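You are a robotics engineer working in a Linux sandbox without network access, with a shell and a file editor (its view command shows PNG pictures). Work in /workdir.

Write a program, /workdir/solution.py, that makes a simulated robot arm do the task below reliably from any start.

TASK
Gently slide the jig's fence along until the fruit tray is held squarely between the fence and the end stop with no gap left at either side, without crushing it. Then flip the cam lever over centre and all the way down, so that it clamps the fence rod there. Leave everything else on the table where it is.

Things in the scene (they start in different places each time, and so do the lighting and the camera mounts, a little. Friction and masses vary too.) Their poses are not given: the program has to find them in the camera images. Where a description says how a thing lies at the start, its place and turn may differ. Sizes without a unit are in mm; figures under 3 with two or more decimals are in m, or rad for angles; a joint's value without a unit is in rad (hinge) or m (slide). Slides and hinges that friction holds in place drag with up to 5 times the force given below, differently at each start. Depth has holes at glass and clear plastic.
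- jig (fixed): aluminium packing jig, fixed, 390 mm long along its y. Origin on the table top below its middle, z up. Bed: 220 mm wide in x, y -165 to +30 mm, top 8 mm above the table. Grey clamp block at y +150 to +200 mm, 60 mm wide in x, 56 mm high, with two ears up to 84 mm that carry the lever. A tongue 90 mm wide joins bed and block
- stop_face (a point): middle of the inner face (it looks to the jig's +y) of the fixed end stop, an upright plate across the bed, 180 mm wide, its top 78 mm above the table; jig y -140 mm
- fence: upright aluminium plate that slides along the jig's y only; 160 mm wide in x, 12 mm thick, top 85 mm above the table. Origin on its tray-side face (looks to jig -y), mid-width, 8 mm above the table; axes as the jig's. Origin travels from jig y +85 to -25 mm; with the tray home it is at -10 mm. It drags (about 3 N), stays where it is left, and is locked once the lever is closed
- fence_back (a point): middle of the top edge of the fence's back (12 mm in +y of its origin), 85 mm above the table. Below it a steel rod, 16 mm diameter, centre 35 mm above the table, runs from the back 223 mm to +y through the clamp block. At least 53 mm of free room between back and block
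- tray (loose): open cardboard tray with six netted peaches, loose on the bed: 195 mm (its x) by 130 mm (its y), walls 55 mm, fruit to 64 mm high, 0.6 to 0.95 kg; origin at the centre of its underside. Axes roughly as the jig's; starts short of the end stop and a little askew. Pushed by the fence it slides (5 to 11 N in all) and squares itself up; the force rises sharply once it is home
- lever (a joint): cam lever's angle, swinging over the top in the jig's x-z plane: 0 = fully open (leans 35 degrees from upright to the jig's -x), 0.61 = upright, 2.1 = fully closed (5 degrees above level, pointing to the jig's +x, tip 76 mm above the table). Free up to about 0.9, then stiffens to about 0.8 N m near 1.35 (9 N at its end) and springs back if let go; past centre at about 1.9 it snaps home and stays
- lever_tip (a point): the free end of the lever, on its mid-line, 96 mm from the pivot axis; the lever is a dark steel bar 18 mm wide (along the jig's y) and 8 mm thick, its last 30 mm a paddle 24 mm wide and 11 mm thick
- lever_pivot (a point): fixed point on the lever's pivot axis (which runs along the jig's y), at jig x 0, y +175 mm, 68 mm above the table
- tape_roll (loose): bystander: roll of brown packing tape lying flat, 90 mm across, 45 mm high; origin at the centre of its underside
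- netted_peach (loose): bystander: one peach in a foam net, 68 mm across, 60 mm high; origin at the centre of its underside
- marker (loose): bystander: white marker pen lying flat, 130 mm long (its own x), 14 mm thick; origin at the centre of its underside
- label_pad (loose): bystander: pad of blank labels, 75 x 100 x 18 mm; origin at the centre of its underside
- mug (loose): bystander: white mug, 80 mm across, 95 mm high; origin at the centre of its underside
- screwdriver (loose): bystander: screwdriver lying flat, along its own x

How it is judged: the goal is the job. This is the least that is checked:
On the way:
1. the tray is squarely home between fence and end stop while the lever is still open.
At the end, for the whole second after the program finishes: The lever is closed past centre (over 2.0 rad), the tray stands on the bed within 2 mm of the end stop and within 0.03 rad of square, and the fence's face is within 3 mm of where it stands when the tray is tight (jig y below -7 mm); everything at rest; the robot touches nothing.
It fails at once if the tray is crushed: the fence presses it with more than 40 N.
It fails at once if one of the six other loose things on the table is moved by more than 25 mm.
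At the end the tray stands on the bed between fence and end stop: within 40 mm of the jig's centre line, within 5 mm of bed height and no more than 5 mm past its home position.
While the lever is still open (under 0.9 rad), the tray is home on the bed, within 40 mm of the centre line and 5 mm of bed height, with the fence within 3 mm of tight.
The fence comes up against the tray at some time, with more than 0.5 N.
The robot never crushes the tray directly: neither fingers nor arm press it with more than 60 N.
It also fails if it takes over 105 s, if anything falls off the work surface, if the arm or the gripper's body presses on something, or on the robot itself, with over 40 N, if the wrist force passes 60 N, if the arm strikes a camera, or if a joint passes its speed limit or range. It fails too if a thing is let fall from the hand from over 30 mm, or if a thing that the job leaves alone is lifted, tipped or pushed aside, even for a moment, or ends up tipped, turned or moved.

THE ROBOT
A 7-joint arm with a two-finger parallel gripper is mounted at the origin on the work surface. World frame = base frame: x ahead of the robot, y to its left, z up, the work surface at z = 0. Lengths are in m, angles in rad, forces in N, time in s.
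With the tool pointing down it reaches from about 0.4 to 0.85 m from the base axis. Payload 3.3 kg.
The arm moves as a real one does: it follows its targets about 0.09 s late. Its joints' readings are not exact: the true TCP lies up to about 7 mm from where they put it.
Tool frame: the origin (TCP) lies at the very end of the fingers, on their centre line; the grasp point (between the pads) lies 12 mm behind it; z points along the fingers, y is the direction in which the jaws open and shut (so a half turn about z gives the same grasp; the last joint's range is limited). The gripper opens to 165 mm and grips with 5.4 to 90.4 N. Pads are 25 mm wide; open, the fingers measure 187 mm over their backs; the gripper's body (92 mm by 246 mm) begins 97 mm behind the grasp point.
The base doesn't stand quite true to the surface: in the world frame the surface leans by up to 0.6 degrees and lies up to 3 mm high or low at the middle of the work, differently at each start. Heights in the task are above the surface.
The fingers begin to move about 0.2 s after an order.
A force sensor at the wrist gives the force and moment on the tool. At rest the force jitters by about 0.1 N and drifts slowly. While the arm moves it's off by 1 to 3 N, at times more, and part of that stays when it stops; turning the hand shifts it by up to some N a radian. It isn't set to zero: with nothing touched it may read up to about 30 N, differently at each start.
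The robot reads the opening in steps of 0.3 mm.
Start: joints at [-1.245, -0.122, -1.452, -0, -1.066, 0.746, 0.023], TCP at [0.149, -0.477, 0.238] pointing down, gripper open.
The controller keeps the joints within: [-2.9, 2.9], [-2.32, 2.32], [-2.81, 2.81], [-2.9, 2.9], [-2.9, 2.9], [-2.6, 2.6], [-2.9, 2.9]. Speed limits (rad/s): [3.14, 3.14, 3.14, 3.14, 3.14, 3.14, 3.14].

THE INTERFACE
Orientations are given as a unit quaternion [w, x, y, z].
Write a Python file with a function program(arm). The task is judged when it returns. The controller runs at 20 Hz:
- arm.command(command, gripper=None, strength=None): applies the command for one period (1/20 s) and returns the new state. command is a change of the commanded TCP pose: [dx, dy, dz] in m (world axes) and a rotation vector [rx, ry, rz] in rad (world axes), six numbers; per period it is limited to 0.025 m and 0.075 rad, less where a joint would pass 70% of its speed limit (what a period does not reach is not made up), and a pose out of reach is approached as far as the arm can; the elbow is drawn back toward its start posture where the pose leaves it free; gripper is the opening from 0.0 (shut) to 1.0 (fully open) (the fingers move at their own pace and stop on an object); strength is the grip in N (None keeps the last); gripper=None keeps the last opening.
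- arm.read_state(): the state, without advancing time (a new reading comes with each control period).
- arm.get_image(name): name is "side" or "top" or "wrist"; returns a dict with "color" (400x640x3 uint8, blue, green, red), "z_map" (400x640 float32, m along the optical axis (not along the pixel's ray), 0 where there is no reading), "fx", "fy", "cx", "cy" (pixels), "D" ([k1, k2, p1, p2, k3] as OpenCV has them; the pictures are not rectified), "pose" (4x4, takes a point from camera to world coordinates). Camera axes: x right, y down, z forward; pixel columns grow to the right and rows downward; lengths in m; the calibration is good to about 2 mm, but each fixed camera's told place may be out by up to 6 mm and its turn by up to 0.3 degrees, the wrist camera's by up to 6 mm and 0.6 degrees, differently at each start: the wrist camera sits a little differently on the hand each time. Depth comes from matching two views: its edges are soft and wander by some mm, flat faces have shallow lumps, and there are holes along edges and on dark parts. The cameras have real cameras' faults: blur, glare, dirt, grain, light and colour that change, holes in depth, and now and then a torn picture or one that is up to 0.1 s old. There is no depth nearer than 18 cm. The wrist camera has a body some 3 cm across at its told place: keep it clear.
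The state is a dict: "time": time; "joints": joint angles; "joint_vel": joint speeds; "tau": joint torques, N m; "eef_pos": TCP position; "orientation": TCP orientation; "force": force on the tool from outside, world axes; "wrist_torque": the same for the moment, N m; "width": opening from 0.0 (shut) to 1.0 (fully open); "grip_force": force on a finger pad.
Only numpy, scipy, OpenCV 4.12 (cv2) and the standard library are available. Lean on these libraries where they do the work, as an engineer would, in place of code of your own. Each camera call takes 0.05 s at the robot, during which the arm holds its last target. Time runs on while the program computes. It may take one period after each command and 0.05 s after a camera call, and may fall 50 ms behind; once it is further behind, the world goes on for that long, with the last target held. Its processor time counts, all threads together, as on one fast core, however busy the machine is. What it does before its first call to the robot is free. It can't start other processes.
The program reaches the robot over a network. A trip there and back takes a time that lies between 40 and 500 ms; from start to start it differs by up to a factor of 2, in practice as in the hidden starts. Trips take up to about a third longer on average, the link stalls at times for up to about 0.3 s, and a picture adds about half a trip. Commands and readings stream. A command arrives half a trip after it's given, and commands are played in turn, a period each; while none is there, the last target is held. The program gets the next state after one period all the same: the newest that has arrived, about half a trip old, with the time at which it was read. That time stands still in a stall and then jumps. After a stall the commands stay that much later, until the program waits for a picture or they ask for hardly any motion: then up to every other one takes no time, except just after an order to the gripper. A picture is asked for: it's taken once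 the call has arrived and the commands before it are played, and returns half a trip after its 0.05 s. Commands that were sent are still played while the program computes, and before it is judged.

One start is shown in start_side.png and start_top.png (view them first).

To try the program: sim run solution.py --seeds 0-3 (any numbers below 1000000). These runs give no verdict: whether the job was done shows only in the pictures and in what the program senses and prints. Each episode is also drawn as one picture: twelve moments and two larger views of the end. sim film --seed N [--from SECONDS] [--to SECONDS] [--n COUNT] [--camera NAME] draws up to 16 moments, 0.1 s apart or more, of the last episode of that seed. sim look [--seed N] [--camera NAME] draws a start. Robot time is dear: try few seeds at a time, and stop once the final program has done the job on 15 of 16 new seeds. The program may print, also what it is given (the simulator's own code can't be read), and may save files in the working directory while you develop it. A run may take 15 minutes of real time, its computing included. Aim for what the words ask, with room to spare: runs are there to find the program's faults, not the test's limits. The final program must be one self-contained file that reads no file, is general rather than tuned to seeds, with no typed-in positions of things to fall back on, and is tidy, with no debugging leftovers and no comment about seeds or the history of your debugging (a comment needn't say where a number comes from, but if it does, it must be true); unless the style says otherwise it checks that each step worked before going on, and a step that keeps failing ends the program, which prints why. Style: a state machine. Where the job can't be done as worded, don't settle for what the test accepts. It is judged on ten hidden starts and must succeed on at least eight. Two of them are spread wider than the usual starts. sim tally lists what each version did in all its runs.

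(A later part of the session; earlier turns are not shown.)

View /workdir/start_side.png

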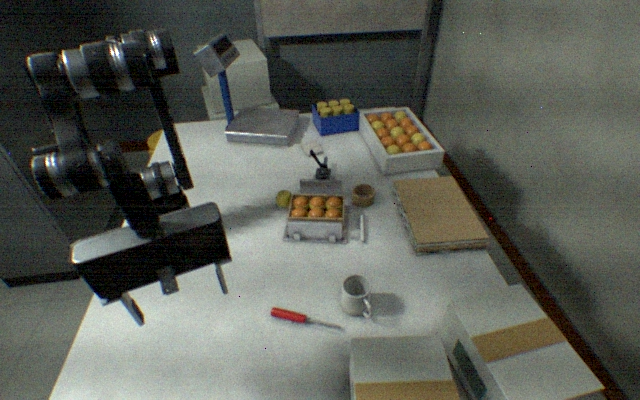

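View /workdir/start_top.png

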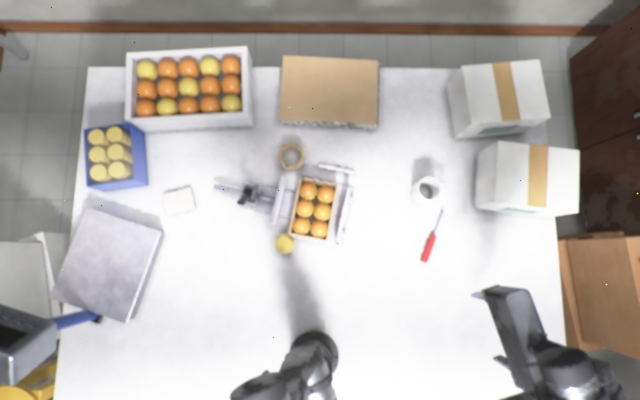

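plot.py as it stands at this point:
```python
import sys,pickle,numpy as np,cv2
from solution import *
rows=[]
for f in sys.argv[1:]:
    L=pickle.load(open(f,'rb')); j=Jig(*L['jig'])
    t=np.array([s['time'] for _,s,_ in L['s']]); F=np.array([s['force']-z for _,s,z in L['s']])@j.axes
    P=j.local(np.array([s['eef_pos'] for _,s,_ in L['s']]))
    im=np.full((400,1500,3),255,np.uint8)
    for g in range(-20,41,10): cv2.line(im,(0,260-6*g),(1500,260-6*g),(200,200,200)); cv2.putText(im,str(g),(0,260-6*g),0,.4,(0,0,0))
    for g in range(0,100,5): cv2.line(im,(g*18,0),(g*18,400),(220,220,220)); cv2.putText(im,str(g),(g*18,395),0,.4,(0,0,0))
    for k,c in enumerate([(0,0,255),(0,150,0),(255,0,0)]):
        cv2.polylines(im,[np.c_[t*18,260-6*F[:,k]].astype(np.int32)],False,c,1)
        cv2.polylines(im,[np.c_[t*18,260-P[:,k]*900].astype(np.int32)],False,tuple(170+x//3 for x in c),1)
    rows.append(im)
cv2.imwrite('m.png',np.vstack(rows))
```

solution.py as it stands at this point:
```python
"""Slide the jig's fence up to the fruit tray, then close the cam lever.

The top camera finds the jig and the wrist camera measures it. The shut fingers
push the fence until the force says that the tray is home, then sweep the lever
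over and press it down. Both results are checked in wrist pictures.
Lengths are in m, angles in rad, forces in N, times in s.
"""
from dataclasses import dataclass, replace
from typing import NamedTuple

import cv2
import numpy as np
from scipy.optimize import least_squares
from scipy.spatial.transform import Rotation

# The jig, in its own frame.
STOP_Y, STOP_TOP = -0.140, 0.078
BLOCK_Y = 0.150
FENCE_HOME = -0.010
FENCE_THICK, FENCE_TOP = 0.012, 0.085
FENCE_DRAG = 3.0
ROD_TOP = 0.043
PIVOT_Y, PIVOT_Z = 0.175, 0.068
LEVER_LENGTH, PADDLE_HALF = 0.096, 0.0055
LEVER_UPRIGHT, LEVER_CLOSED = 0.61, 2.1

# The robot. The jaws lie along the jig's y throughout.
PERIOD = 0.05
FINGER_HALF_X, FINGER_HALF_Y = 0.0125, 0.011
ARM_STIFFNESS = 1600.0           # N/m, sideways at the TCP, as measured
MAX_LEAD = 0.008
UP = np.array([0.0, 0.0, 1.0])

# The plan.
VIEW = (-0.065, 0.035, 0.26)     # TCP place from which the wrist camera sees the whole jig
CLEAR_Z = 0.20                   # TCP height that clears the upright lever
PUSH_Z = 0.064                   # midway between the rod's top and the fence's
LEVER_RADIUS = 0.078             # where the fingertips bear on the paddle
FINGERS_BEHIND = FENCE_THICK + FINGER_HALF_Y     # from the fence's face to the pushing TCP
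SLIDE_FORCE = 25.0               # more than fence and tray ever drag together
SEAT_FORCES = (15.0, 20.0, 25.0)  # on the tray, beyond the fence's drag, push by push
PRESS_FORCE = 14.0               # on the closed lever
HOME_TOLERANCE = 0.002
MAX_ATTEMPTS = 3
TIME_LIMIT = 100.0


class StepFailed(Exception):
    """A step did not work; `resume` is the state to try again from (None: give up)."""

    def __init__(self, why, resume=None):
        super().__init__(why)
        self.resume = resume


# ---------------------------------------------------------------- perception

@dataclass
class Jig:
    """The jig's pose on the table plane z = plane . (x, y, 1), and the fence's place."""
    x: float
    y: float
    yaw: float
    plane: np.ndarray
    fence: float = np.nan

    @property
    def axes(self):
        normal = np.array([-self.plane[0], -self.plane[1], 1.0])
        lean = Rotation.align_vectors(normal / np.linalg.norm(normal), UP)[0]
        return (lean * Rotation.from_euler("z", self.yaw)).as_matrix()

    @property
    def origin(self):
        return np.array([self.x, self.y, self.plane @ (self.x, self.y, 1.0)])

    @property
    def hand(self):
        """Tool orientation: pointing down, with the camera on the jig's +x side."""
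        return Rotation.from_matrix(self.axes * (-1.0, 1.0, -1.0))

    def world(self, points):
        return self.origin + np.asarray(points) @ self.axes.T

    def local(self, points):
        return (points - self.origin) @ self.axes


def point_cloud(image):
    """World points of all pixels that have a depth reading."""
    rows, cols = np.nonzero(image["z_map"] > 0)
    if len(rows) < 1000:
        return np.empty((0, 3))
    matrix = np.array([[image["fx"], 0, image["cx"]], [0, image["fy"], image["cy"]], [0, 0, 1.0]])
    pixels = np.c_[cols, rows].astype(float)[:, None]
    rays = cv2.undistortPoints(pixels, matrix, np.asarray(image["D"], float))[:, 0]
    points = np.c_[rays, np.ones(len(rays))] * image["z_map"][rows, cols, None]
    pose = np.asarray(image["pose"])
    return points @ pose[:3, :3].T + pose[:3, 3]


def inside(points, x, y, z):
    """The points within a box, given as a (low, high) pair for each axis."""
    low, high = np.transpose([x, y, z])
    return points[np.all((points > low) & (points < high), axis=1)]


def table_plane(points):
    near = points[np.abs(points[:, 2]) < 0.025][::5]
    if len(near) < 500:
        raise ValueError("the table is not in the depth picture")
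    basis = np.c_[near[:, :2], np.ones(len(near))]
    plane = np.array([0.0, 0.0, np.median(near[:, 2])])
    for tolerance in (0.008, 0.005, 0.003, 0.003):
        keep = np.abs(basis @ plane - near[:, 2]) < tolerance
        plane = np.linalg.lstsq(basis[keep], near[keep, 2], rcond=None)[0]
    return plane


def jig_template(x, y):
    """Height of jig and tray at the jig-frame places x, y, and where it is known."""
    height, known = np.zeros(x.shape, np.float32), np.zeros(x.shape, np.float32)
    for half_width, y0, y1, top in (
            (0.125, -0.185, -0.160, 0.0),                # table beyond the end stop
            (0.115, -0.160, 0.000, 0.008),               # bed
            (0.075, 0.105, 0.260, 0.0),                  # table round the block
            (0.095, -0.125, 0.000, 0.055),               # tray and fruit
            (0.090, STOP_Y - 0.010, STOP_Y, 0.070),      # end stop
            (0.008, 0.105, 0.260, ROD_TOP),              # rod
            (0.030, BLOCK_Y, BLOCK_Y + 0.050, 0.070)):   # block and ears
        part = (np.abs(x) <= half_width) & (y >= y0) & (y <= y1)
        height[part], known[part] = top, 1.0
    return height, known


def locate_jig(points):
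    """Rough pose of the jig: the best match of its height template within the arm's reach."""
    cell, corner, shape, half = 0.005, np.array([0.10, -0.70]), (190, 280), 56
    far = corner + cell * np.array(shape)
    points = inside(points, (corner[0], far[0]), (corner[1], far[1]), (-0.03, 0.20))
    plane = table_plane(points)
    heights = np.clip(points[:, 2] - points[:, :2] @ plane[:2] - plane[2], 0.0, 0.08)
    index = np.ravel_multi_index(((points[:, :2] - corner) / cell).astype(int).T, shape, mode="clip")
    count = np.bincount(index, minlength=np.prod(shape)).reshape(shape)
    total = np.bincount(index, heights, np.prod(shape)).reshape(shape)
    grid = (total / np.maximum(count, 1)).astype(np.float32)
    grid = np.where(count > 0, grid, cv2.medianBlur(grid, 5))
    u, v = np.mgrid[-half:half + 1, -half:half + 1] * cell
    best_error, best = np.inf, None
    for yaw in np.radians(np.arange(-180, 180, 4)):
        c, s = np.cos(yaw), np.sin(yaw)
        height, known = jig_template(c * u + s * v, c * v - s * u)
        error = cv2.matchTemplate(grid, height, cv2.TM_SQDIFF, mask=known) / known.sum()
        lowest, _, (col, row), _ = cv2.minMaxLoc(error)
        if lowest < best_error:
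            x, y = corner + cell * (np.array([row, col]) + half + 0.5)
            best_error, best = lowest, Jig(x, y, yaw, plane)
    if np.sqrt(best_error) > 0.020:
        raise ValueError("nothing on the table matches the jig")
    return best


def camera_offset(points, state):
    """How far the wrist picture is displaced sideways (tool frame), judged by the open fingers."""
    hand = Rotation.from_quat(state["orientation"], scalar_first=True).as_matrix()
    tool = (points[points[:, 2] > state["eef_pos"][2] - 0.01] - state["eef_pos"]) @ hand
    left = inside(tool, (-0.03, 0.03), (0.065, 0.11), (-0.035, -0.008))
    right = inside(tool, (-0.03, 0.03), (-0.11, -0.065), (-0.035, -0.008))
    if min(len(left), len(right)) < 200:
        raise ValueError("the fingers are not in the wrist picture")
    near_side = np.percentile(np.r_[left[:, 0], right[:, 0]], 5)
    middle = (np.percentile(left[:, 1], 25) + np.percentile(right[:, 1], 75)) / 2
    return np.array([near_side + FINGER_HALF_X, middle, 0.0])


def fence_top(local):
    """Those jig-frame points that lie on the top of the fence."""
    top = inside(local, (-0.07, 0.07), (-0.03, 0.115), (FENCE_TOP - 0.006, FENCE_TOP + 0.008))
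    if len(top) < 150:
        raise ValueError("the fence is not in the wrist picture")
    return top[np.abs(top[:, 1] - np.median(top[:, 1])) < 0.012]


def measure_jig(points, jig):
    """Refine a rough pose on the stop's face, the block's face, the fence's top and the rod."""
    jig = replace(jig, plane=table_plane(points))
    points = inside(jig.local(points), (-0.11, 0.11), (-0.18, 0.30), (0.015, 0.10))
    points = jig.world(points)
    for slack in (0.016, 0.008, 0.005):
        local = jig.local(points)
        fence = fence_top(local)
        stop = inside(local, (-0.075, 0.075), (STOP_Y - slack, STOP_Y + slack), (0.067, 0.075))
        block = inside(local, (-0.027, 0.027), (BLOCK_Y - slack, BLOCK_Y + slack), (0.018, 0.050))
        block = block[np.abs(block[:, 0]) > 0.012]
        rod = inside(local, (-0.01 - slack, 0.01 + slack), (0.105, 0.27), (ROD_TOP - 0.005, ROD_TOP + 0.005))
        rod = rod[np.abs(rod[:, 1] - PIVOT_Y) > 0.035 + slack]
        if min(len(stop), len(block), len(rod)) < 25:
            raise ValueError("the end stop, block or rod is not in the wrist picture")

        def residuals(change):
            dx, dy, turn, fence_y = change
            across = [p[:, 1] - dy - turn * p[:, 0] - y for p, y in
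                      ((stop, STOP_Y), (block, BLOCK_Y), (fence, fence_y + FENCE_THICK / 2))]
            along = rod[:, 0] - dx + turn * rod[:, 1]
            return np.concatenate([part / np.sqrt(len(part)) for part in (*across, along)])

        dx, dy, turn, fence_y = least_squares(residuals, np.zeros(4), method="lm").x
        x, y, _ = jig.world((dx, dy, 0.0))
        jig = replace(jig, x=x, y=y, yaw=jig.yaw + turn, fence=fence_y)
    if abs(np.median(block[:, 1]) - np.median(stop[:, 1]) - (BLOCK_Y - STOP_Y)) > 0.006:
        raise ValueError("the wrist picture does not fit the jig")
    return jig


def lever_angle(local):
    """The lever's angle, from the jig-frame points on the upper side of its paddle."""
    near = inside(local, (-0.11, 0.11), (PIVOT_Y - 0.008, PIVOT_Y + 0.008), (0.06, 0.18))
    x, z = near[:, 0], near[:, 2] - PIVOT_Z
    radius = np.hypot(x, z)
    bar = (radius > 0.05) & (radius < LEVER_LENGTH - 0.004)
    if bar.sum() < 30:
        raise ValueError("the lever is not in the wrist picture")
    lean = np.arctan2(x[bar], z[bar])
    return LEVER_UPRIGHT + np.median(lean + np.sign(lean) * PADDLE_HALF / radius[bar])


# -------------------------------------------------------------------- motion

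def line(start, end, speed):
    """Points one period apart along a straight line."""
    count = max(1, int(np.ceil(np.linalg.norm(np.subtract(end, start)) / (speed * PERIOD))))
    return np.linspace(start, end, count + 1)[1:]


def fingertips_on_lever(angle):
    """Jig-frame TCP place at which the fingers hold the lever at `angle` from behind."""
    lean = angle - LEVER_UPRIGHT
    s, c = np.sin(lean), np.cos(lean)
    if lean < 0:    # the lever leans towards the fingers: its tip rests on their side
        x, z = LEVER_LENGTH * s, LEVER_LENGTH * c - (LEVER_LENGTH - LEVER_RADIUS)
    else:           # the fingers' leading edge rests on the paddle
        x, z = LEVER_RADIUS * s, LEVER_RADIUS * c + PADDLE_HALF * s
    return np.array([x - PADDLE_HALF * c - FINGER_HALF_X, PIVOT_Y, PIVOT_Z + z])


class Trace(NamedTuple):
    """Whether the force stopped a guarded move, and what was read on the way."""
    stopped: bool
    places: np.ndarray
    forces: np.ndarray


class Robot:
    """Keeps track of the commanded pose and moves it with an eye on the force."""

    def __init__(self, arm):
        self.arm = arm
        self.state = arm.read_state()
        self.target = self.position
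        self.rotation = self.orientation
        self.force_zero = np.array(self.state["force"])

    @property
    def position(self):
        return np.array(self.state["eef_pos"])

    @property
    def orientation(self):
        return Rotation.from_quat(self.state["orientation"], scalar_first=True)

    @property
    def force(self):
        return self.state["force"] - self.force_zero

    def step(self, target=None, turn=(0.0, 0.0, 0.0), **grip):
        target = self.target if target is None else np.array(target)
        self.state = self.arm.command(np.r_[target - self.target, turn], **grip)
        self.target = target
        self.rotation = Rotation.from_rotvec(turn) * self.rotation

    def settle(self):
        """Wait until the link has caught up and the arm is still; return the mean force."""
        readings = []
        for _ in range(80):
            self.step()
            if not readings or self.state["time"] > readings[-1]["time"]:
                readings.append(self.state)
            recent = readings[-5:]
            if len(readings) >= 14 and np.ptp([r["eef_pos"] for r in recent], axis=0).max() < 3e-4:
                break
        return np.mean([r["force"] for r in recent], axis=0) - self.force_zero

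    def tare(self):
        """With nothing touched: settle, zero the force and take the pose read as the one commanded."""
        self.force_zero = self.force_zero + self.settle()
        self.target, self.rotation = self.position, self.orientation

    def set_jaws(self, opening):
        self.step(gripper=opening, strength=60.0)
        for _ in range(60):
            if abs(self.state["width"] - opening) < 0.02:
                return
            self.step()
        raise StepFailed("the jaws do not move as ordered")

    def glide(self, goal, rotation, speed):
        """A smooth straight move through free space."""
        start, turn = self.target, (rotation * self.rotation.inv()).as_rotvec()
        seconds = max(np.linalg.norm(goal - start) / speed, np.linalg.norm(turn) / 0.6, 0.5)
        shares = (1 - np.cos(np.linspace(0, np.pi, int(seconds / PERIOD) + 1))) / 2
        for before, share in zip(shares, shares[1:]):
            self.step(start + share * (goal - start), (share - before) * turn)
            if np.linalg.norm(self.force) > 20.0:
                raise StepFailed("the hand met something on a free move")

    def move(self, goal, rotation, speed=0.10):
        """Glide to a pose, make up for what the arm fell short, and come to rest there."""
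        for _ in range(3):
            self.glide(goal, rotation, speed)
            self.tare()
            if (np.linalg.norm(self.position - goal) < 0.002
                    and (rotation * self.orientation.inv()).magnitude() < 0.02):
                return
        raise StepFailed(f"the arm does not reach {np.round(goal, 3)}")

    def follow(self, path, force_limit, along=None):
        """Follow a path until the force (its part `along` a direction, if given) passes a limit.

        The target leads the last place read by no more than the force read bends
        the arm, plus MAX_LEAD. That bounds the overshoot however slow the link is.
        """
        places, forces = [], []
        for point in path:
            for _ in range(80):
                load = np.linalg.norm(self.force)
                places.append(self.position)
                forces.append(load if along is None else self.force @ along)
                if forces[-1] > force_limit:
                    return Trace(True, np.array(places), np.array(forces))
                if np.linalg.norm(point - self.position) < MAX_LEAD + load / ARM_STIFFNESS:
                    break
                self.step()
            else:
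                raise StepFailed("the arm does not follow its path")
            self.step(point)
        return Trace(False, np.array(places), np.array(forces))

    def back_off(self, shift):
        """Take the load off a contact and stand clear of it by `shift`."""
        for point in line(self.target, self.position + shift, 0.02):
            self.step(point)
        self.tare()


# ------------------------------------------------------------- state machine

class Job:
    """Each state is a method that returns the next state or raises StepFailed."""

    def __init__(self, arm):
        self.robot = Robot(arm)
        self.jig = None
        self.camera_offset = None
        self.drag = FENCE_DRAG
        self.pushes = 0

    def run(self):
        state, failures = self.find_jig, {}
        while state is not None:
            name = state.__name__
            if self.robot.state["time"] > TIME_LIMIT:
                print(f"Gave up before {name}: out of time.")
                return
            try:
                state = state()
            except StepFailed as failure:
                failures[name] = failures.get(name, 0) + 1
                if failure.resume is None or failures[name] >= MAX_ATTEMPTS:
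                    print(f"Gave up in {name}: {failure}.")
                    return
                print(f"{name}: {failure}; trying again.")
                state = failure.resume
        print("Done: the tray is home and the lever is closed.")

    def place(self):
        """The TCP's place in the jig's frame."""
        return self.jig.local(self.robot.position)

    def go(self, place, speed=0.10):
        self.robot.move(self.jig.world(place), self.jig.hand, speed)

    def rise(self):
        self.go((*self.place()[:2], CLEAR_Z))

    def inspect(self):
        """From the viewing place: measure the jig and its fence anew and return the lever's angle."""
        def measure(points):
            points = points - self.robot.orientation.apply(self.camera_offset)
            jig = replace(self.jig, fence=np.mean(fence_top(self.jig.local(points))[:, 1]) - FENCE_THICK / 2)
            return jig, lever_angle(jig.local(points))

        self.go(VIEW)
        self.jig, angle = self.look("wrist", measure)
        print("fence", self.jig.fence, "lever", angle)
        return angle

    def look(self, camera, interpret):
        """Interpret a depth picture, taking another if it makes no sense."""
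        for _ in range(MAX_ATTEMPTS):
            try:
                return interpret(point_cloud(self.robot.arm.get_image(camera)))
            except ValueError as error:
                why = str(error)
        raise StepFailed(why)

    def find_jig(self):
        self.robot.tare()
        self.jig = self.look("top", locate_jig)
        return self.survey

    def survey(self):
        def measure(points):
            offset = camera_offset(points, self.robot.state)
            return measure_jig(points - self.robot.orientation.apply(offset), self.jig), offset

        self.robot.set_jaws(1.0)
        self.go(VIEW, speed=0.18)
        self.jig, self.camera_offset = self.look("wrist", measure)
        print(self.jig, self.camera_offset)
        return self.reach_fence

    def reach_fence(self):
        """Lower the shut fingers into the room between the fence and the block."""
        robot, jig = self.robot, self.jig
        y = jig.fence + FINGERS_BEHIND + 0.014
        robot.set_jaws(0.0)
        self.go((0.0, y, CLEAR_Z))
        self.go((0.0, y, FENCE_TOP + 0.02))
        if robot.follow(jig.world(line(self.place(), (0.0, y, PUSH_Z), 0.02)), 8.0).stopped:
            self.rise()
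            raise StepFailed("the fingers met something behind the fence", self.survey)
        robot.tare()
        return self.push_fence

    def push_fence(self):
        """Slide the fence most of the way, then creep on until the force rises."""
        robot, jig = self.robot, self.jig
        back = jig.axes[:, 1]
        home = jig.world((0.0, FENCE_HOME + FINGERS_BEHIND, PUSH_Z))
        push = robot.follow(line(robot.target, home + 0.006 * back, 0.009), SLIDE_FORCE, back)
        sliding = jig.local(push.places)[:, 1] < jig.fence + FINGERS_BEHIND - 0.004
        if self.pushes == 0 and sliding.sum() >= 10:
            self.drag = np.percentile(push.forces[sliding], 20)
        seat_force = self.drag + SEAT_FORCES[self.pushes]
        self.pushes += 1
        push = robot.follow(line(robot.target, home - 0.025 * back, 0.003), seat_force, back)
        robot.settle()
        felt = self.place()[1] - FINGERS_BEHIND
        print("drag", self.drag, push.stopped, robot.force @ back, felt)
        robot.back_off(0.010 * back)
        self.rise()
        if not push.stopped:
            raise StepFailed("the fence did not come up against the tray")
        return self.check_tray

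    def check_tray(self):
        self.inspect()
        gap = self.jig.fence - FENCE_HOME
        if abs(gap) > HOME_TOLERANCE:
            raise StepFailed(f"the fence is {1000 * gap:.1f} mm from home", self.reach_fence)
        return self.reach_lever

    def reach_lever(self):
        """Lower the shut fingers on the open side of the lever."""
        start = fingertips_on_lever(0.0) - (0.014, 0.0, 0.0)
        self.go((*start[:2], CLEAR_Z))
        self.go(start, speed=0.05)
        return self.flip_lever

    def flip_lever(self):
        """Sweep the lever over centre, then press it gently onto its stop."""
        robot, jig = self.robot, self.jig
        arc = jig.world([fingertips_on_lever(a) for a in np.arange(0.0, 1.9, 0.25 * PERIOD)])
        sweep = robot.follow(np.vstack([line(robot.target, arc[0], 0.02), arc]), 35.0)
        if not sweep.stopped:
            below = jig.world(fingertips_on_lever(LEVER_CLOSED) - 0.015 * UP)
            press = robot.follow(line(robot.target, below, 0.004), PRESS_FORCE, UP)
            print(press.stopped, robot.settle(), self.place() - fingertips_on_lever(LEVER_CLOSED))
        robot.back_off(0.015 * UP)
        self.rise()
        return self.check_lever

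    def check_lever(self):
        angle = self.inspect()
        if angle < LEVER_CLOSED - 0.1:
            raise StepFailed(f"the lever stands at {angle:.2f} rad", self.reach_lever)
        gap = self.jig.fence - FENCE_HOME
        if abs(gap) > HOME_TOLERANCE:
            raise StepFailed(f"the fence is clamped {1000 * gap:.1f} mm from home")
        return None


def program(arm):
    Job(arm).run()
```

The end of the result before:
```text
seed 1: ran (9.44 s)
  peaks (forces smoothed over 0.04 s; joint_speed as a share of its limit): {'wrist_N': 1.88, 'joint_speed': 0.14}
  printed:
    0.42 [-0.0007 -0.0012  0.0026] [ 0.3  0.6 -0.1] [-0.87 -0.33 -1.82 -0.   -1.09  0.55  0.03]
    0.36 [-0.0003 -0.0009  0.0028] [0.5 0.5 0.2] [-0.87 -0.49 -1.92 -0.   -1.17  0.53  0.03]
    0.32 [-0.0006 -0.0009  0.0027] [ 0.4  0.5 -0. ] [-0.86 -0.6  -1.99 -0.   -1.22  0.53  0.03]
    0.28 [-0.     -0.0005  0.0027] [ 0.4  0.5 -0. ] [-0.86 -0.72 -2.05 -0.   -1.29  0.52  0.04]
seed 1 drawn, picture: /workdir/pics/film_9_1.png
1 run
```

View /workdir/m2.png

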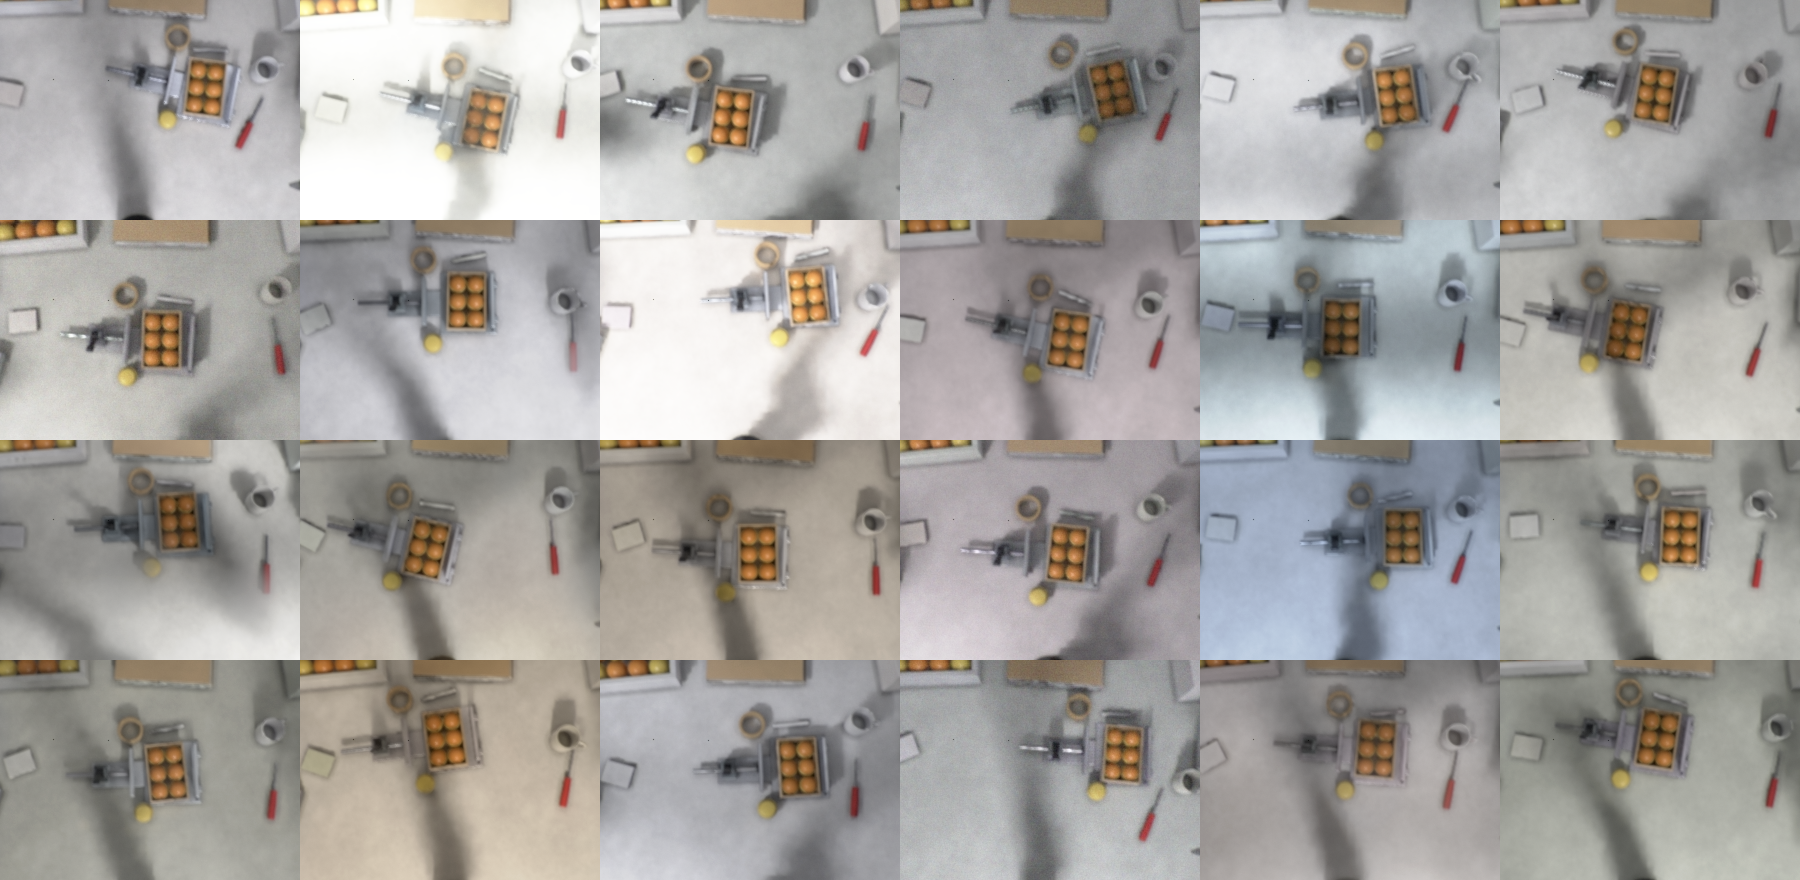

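```bash
cd /workdir; python3 - <<'E'
s=open('solution.py').read()
def rep(a,b):
    global s
    assert s.count(a)==1,a
    s=s.replace(a,b)
i=s.index('# The robot. The jaws'); k=s.index('class StepFailed')
s=s[:i]+'''# The robot.
PERIOD = 0.05
FINGER_HALF = 0.0125              # half the fingers' width, along the tool's x
ARM_STIFFNESS = 1600.0            # N/m, sideways at the TCP, as measured
MAX_LEAD = 0.008                  # of the target over the last place read, when unloaded
UP = np.array([0.0, 0.0, 1.0])

# Tool axes (columns) in the jig's frame. Jaws along the jig give the wrist camera
# its widest view of it; jaws across keep the gripper's body from over the lever.
JAWS_ALONG = np.array([[-1.0, 0, 0], [0, 1, 0], [0, 0, -1]])
JAWS_ACROSS = np.array([[0.0, 1, 0], [1, 0, 0], [0, 0, -1]])

# The plan. VIEWS are TCP places from which the wrist camera sees the whole jig.
VIEWS = ((-0.055, 0.035, 0.26), (-0.075, 0.055, 0.28), (-0.045, 0.015, 0.28))
CLEAR_Z = 0.20                    # TCP height that clears the upright lever
PUSH_Z = 0.064                    # midway between the rod's top and the fence's
PUSH_BEHIND = FENCE_THICK + FINGER_HALF   # from the fence's face to the pushing TCP
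SLIDE_FORCE = 25.0                # more than fence and tray drag together
SEAT_FORCES = (14.0, 19.0, 24.0)  # on the tray, beyond the fence's drag, push by push
HOME_TOLERANCE = 0.0025
LEVER_RADIUS = 0.078              # where the fingertips bear on the paddle
LEVER_FORCE = 38.0                # the most that the lever is given
PRESS_FORCE = 9.0                 # on the lever's stop, beyond the lever's own resistance
MAX_ATTEMPTS = 3
LAST_RETRY = 70.0                 # later than this, a retry would not end in time


'''+s[k:]
rep('''    @property
    def hand(self):
        """Tool orientation: pointing down, with the camera on the jig's +x side."""
        return Rotation.from_matrix(self.axes * (-1.0, 1.0, -1.0))

''','')
s=s.replace('FINGER_HALF_X','FINGER_HALF')
rep('''        rod = inside(local, (-0.01 - slack, 0.01 + slack), (0.105, 0.27), (ROD_TOP - 0.005, ROD_TOP + 0.005))
''','''        rod = inside(local, (-0.01 - slack, 0.01 + slack), (np.median(fence[:, 1]) + 0.02, 0.27),
                     (ROD_TOP - 0.005, ROD_TOP + 0.005))
''')
i=s.index('    def settle('); k=s.index('    def set_jaws')
s=s[:i]+'''    def settle(self):
        """In free space: come to rest, zero the force and take the pose read as the one commanded."""
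        readings = [self.state]
        for _ in range(70):
            self.step()
            if self.state["time"] > readings[-1]["time"]:
                readings.append(self.state)
            recent = readings[-5:]
            still = np.ptp([r["eef_pos"] for r in recent], axis=0).max() < 3e-4
            if len(readings) >= 14 and still and np.linalg.norm(self.position - self.target) < 0.004:
                break
        self.force_zero = np.mean([r["force"] for r in recent], axis=0)
        self.target, self.rotation = self.position, self.orientation

'''+s[k:]
s=s.replace('.tare()','.settle()').replace("def move(self, goal, rotation, speed=0.10)","def move(self, goal, rotation, speed)").replace("np.linalg.norm(turn) / 0.6","np.linalg.norm(turn) / 0.7")
i=s.index('class Job:'); k=s.index('def program(arm):')
s=s[:i]+'''class Job:
    """Each state is a method that returns the next state or raises StepFailed."""

    def __init__(self, arm):
        self.robot = Robot(arm)
        self.failures = Counter()
        self.jig = None
        self.view = None
        self.camera_offset = None
        self.drag = FENCE_DRAG

    def run(self):
        state = self.find_jig
        while state is not None:
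            name = state.__name__
            try:
                state = state()
            except StepFailed as failure:
                self.failures[name] += 1
                if (failure.resume is None or self.failures[name] >= MAX_ATTEMPTS
                        or self.robot.state["time"] > LAST_RETRY):
                    print(f"Gave up in {name}: {failure}.")
                    return
                print(f"{name}: {failure}; trying again.")
                state = failure.resume

    # Helpers. Places are in the jig's frame.

    def place(self):
        return self.jig.local(self.robot.position)

    def go(self, place, jaws, speed=0.12):
        self.robot.move(self.jig.world(place), Rotation.from_matrix(self.jig.axes @ jaws), speed)

    def rise(self):
        self.robot.glide(self.jig.world((*self.place()[:2], CLEAR_Z)), self.robot.rotation, 0.10)

    def look(self, camera, interpret, resume=None):
        """Interpret a depth picture, taking another if it makes no sense."""
        for _ in range(MAX_ATTEMPTS):
            try:
                return interpret(point_cloud(self.robot.arm.get_image(camera)))
            except ValueError as error:
                why = str(error)
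        raise StepFailed(why, resume)

    def inspect(self, measure):
        """Apply `measure` to the wrist camera's jig-frame points, as seen from the survey's place."""
        offset = self.robot.orientation.apply(self.camera_offset)
        return self.look("wrist", lambda points: measure(self.jig.local(points - offset)))

    # States.

    def find_jig(self):
        self.robot.settle()
        self.jig = self.look("top", locate_jig)
        return self.survey

    def survey(self):
        def measure(points):
            offset = camera_offset(points, self.robot.state)
            return measure_jig(points - self.robot.orientation.apply(offset), self.jig), offset

        self.view = VIEWS[self.failures["survey"]]
        self.robot.set_jaws(1.0)
        self.go(self.view, JAWS_ALONG, speed=0.18)
        self.jig, self.camera_offset = self.look("wrist", measure, self.survey)
        return self.reach_fence

    def reach_fence(self):
        """Lower the shut fingers into the room between the fence and the block."""
        robot, jig = self.robot, self.jig
        y = jig.fence + PUSH_BEHIND + 0.012
        robot.set_jaws(0.0)
        self.go((0.0, y, CLEAR_Z), JAWS_ACROSS)
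        self.go((0.0, y, FENCE_TOP + 0.02), JAWS_ACROSS)
        if robot.follow(line(robot.target, jig.world((0.0, y, PUSH_Z)), 0.02), 8.0).stopped:
            robot.back_off(0.015 * UP)
            self.rise()
            raise StepFailed("the fingers met something behind the fence", self.survey)
        robot.settle()
        return self.push_fence

    def push_fence(self):
        """Slide the fence most of the way, then creep on until the force rises."""
        robot, jig = self.robot, self.jig
        back = jig.axes[:, 1]
        home = jig.world((0.0, FENCE_HOME + PUSH_BEHIND, PUSH_Z))
        earlier_pushes = self.failures["check_tray"]
        slide = robot.follow(line(robot.target, home + 0.006 * back, 0.009), SLIDE_FORCE, back)
        sliding = jig.local(slide.places)[:, 1] < jig.fence + PUSH_BEHIND - 0.004
        if earlier_pushes == 0 and sliding.sum() >= 10:
            self.drag = np.percentile(slide.forces[sliding], 20)
        seat_force = self.drag + SEAT_FORCES[earlier_pushes]
        seat = robot.follow(line(robot.target, home - 0.025 * back, 0.003), seat_force, back)
        robot.back_off(0.010 * back)
        self.rise()
        if not seat.stopped:
            raise StepFailed("the fence did not come up against the tray")
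        return self.check_tray

    def check_tray(self):
        """The fence is felt to be tight and seen to be home only if the tray is square at the stop."""
        self.go(self.view, JAWS_ALONG)
        self.jig.fence = self.inspect(fence_place)
        gap = self.jig.fence - FENCE_HOME
        if gap > HOME_TOLERANCE:
            raise StepFailed(f"the fence is {1000 * gap:.1f} mm short of home", self.reach_fence)
        if gap < -2 * HOME_TOLERANCE:
            raise StepFailed(f"the fence is {-1000 * gap:.1f} mm past home")
        return self.reach_lever

    def reach_lever(self):
        """Lower the shut fingers on the open side of the lever."""
        start = fingertips_on_lever(0.0) - (0.012, 0.0, 0.0)
        self.go((*start[:2], CLEAR_Z), JAWS_ALONG)
        self.go(start, JAWS_ALONG, speed=0.06)
        return self.flip_lever

    def flip_lever(self):
        """Sweep the lever over centre, then press it gently onto its stop."""
        robot, jig = self.robot, self.jig
        arc = jig.world([fingertips_on_lever(a) for a in np.arange(0.0, 1.92, 0.25 * PERIOD)])
        sweep = robot.follow(np.vstack([line(robot.target, arc[0], 0.02), arc]), LEVER_FORCE)
        if not sweep.stopped:
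            press_force = min(np.median(sweep.forces[-10:]) + PRESS_FORCE, LEVER_FORCE)
            below = jig.world(fingertips_on_lever(LEVER_CLOSED) - 0.018 * UP)
            robot.follow(line(robot.target, below, 0.005), press_force, UP)
        robot.back_off(0.015 * UP)
        self.rise()
        return self.check_lever

    def check_lever(self):
        self.go(self.view, JAWS_ALONG)
        angle, fence = self.inspect(lambda local: (lever_angle(local), fence_place(local)))
        gap = fence - FENCE_HOME
        if angle < LEVER_CLOSED - 0.07:
            raise StepFailed(f"the lever stands at {angle:.2f} rad", self.reach_lever)
        if gap > HOME_TOLERANCE:
            raise StepFailed(f"the fence is clamped {1000 * gap:.1f} mm short of home")
        print(f"Done: the fence is {1000 * gap:+.1f} mm from home, the lever at {angle:.2f} rad.")
        return None


'''+s[k:]
rep("def measure_jig(",'''def fence_place(local):
    """The jig y of the fence's face."""
    return np.mean(fence_top(local)[:, 1]) - FENCE_THICK / 2


def measure_jig(''')
rep("from dataclasses","from collections import Counter\nfrom dataclasses")
open('solution.py','w').write(s)
E
mv d/r_* old/; cat solution.py wrap.txt > dev.py; sim run dev.py --seeds 11-14; python3 plot.py d/r_*
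```

View /workdir/m.png

```text
seed 11: ran (64.78 s, 0.17 s of it while the program computed)
  peaks (forces smoothed over 0.04 s; joint_speed as a share of its limit): {'wrist_N': 30.65, 'joint_speed': 0.39}
  printed:
    Done: the fence is +0.5 mm from home, the lever at 2.10 rad.
    d/r_216572_6632.pkl
seed 12: ran (64.59 s, 0.17 s of it while the program computed)
  peaks (forces smoothed over 0.04 s; joint_speed as a share of its limit): {'wrist_N': 29.08, 'joint_speed': 0.37}
  printed:
    Done: the fence is +0.4 mm from home, the lever at 2.10 rad.
    d/r_216599_3401.pkl
seed 13: ran (61.91 s, 0.17 s of it while the program computed)
  peaks (forces smoothed over 0.04 s; joint_speed as a share of its limit): {'wrist_N': 32.02, 'joint_speed': 0.39}
  printed:
    Done: the fence is -0.0 mm from home, the lever at 2.11 rad.
    d/r_216583_2076.pkl
seed 14: ran (70.29 s, 0.16 s of it while the program computed)
  peaks (forces smoothed over 0.04 s; joint_speed as a share of its limit): {'wrist_N': 31.52, 'joint_speed': 0.4}
  printed:
    Done: the fence is +0.4 mm from home, the lever at 2.11 rad.
    d/r_216595_5475.pkl
seed 11 drawn, picture: /workdir/pics/film_13_11.png
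seed 12 drawn, picture: /workdir/pics/film_13_12.png
seed 13 drawn, picture: /workdir/pics/film_13_13.png
seed 14 drawn, picture: /workdir/pics/film_13_14.png
4 run
```

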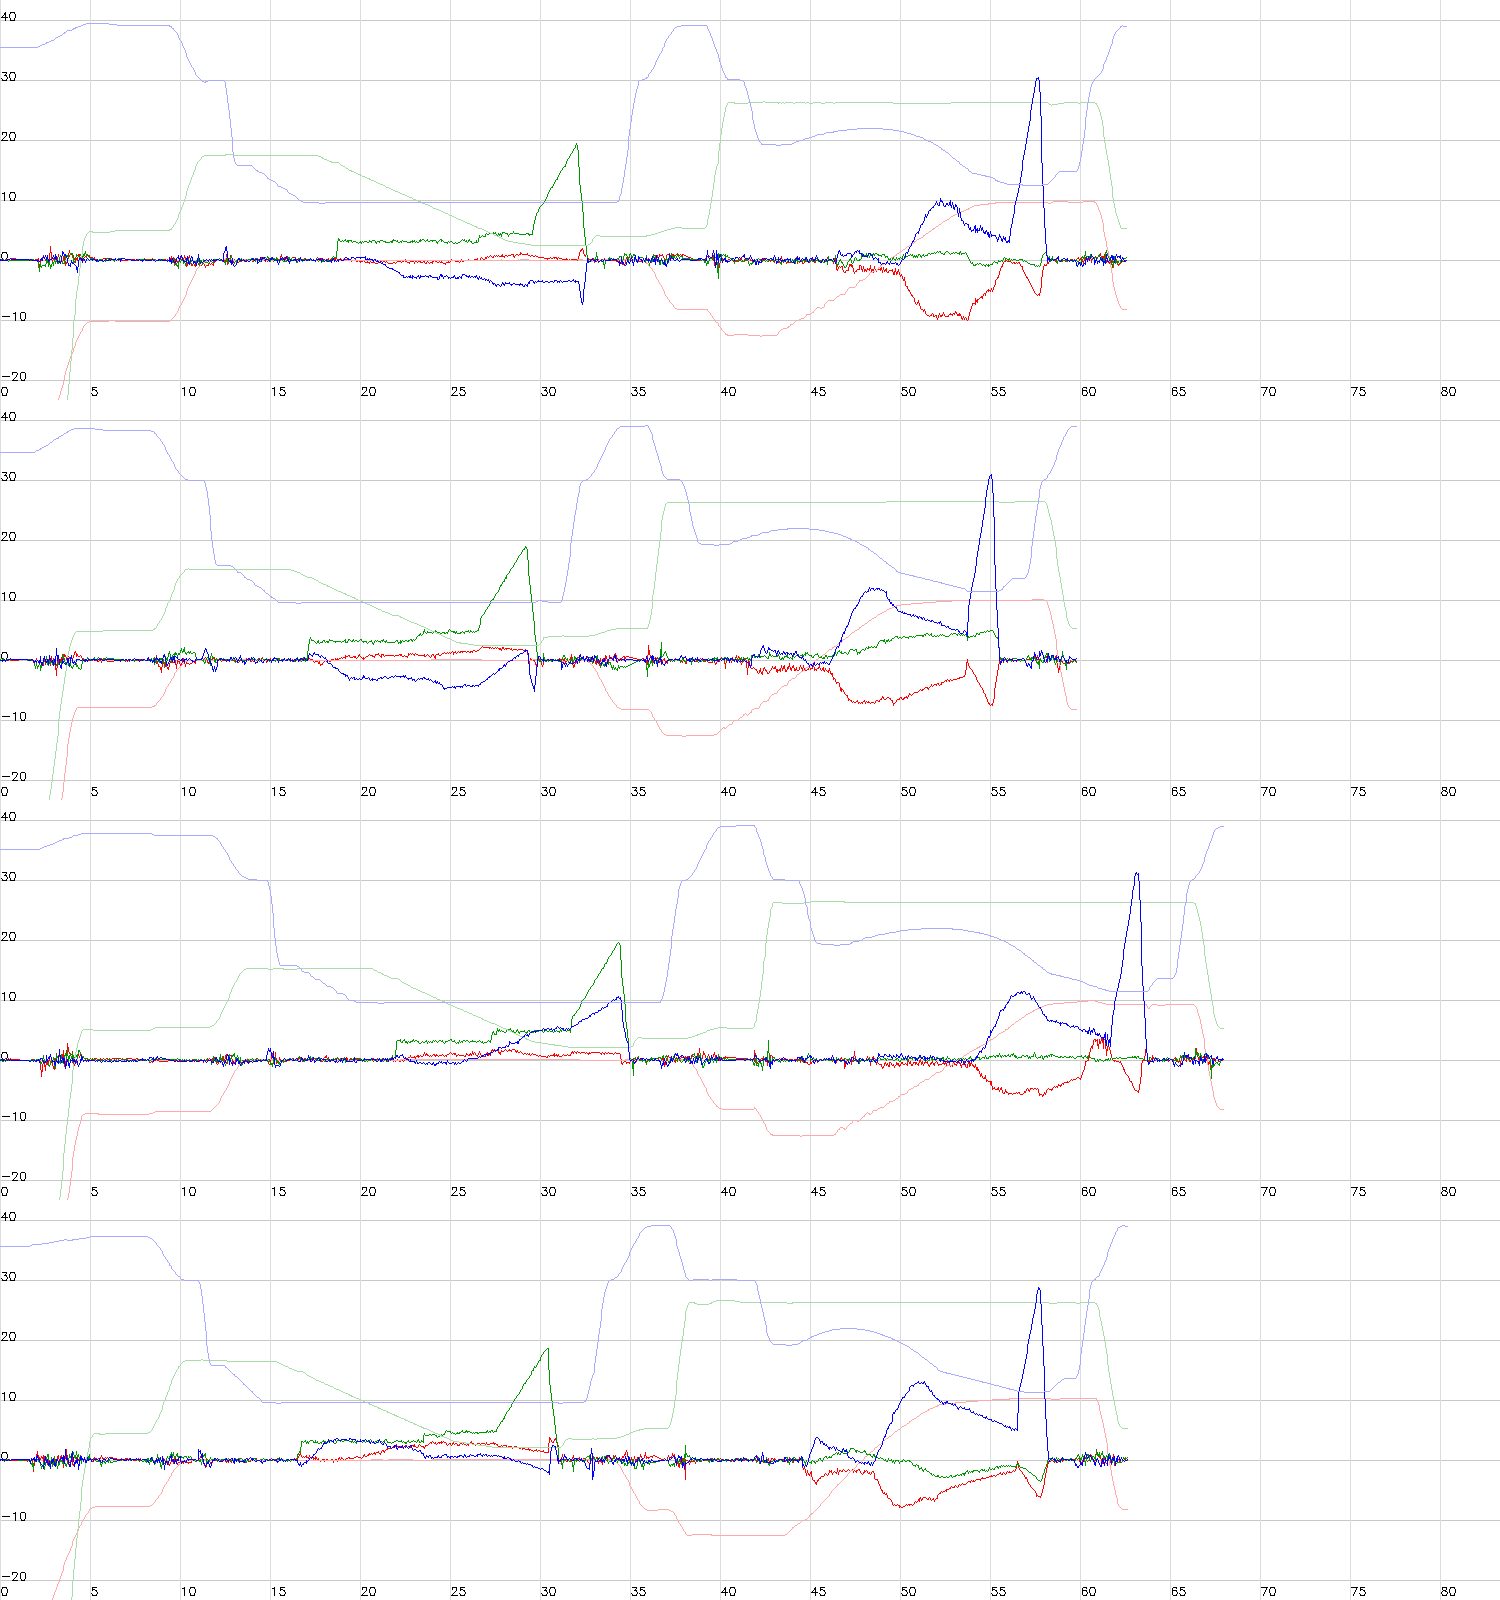

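```bash
cd /workdir; python3 - <<'E'
s=open('solution.py').read()
def rep(a,b):
    global s
    assert s.count(a)==1,a
    s=s.replace(a,b)
rep("min(np.median(sweep.forces[-10:]) + PRESS_FORCE, LEVER_FORCE)","min(max(robot.force @ UP, 5.0) + PRESS_FORCE, LEVER_FORCE)")
rep("below, 0.005)","below, 0.004)")
rep("PRESS_FORCE = 9.0 ","PRESS_FORCE = 5.0 ")
rep("""        self.drag = FENCE_DRAG
""","""        self.drag = FENCE_DRAG
""")
rep('''points, as seen from the survey's place."""''','''points, corrected as in the survey."""''')
open('solution.py','w').write(s)
E
cat > t2.py <<'E'
import pickle,glob,numpy as np
src=open('solution.py').read().replace("    if np.sqrt(best_error)","    print('match',np.sqrt(best_error).round(4),end=' ')\n    if np.sqrt(best_error)").replace("    if abs(np.median(block","    print('n',len(stop),len(block),len(rod),len(fence),'len',round(1e3*(np.median(block[:,1])-np.median(stop[:,1])),1),end=' ')\n    if abs(np.median(block").replace("    if bar.sum()","    print('bar',bar.sum(),end=' ')\n    if bar.sum()")
exec(src)
np.set_printoptions(precision=1,suppress=True,linewidth=150)
for f in sorted(glob.glob('d/r_*')):
    L=pickle.load(open(f,'rb')); j=locate_jig(point_cloud(L['im'][0][1]))
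    _,im,s=L['im'][1]; P=point_cloud(im); o=camera_offset(P,s); ow=Rotation.from_quat(s['orientation'],scalar_first=True).apply(o)
    k=measure_jig(P-ow,j); print('d',np.array([k.x-j.x,k.y-j.y,k.yaw-j.yaw])*1e3,'off',o[:2]*1e3,'f0 %.0f'%(k.fence*1e3),end=' ')
    print('%.2f'%lever_angle(k.local(point_cloud(L['im'][-1][1])-ow)),len(L['im']))
E
python3 t2.py; mv d/r_* old/
sed 's/        seat = robot.follow(line(robot.target, home - 0.025 \* back, 0.003), seat_force, back)/        seat = robot.follow(line(robot.target, home - 0.025 * back, 0.003), seat_force if earlier_pushes else -9, back)/' solution.py > f1.py
sed 's/        if not sweep.stopped:/        if self.failures["check_lever"]:/; s/np.arange(0.0, 1.92,/np.arange(0.0, 1.92 if self.failures["check_lever"] else 1.6,/' solution.py > f2.py
sim run f1.py --seeds 21; sim run f2.py --seeds 22
```

```text
match 0.016 n 798 301 1098 2133 len 291.4 d [18.3 -0.1 44.7] off [ 5.4 -2.5] f0 80 bar 1048 2.11 4
match 0.0165 n 837 277 1376 1808 len 289.9 d [  0.1  -1.4 -32.7] off [ 0.1 -3.7] f0 64 bar 948 2.11 4
match 0.0168 n 928 310 1461 2018 len 289.5 d [ 5.8  1.4 -0.6] off [ 2.7 -1.6] f0 65 bar 1042 2.11 4
match 0.0169 n 798 363 1315 1868 len 290.9 d [ -2.7   5.7 -31.9] off [-1.3  0.4] f0 74 bar 931 2.10 4
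seed 21: ran (85.12 s, 0.15 s of it while the program computed)
  peaks (forces smoothed over 0.04 s; joint_speed as a share of its limit): {'wrist_N': 25.21, 'joint_speed': 0.37}
  printed:
    check_tray: the fence is 5.6 mm short of home; trying again.
    Done: the fence is +0.2 mm from home, the lever at 2.11 rad.
seed 21 drawn, picture: /workdir/pics/film_14_21.png
1 run
seed 22: ran (79.2 s, 0.15 s of it while the program computed)
  peaks (forces smoothed over 0.04 s; joint_speed as a share of its limit): {'wrist_N': 20.2, 'joint_speed': 0.39}
  printed:
    check_lever: the lever stands at 1.50 rad; trying again.
    Done: the fence is +1.1 mm from home, the lever at 2.11 rad.
seed 22 drawn, picture: /workdir/pics/film_15_22.png
1 run
```

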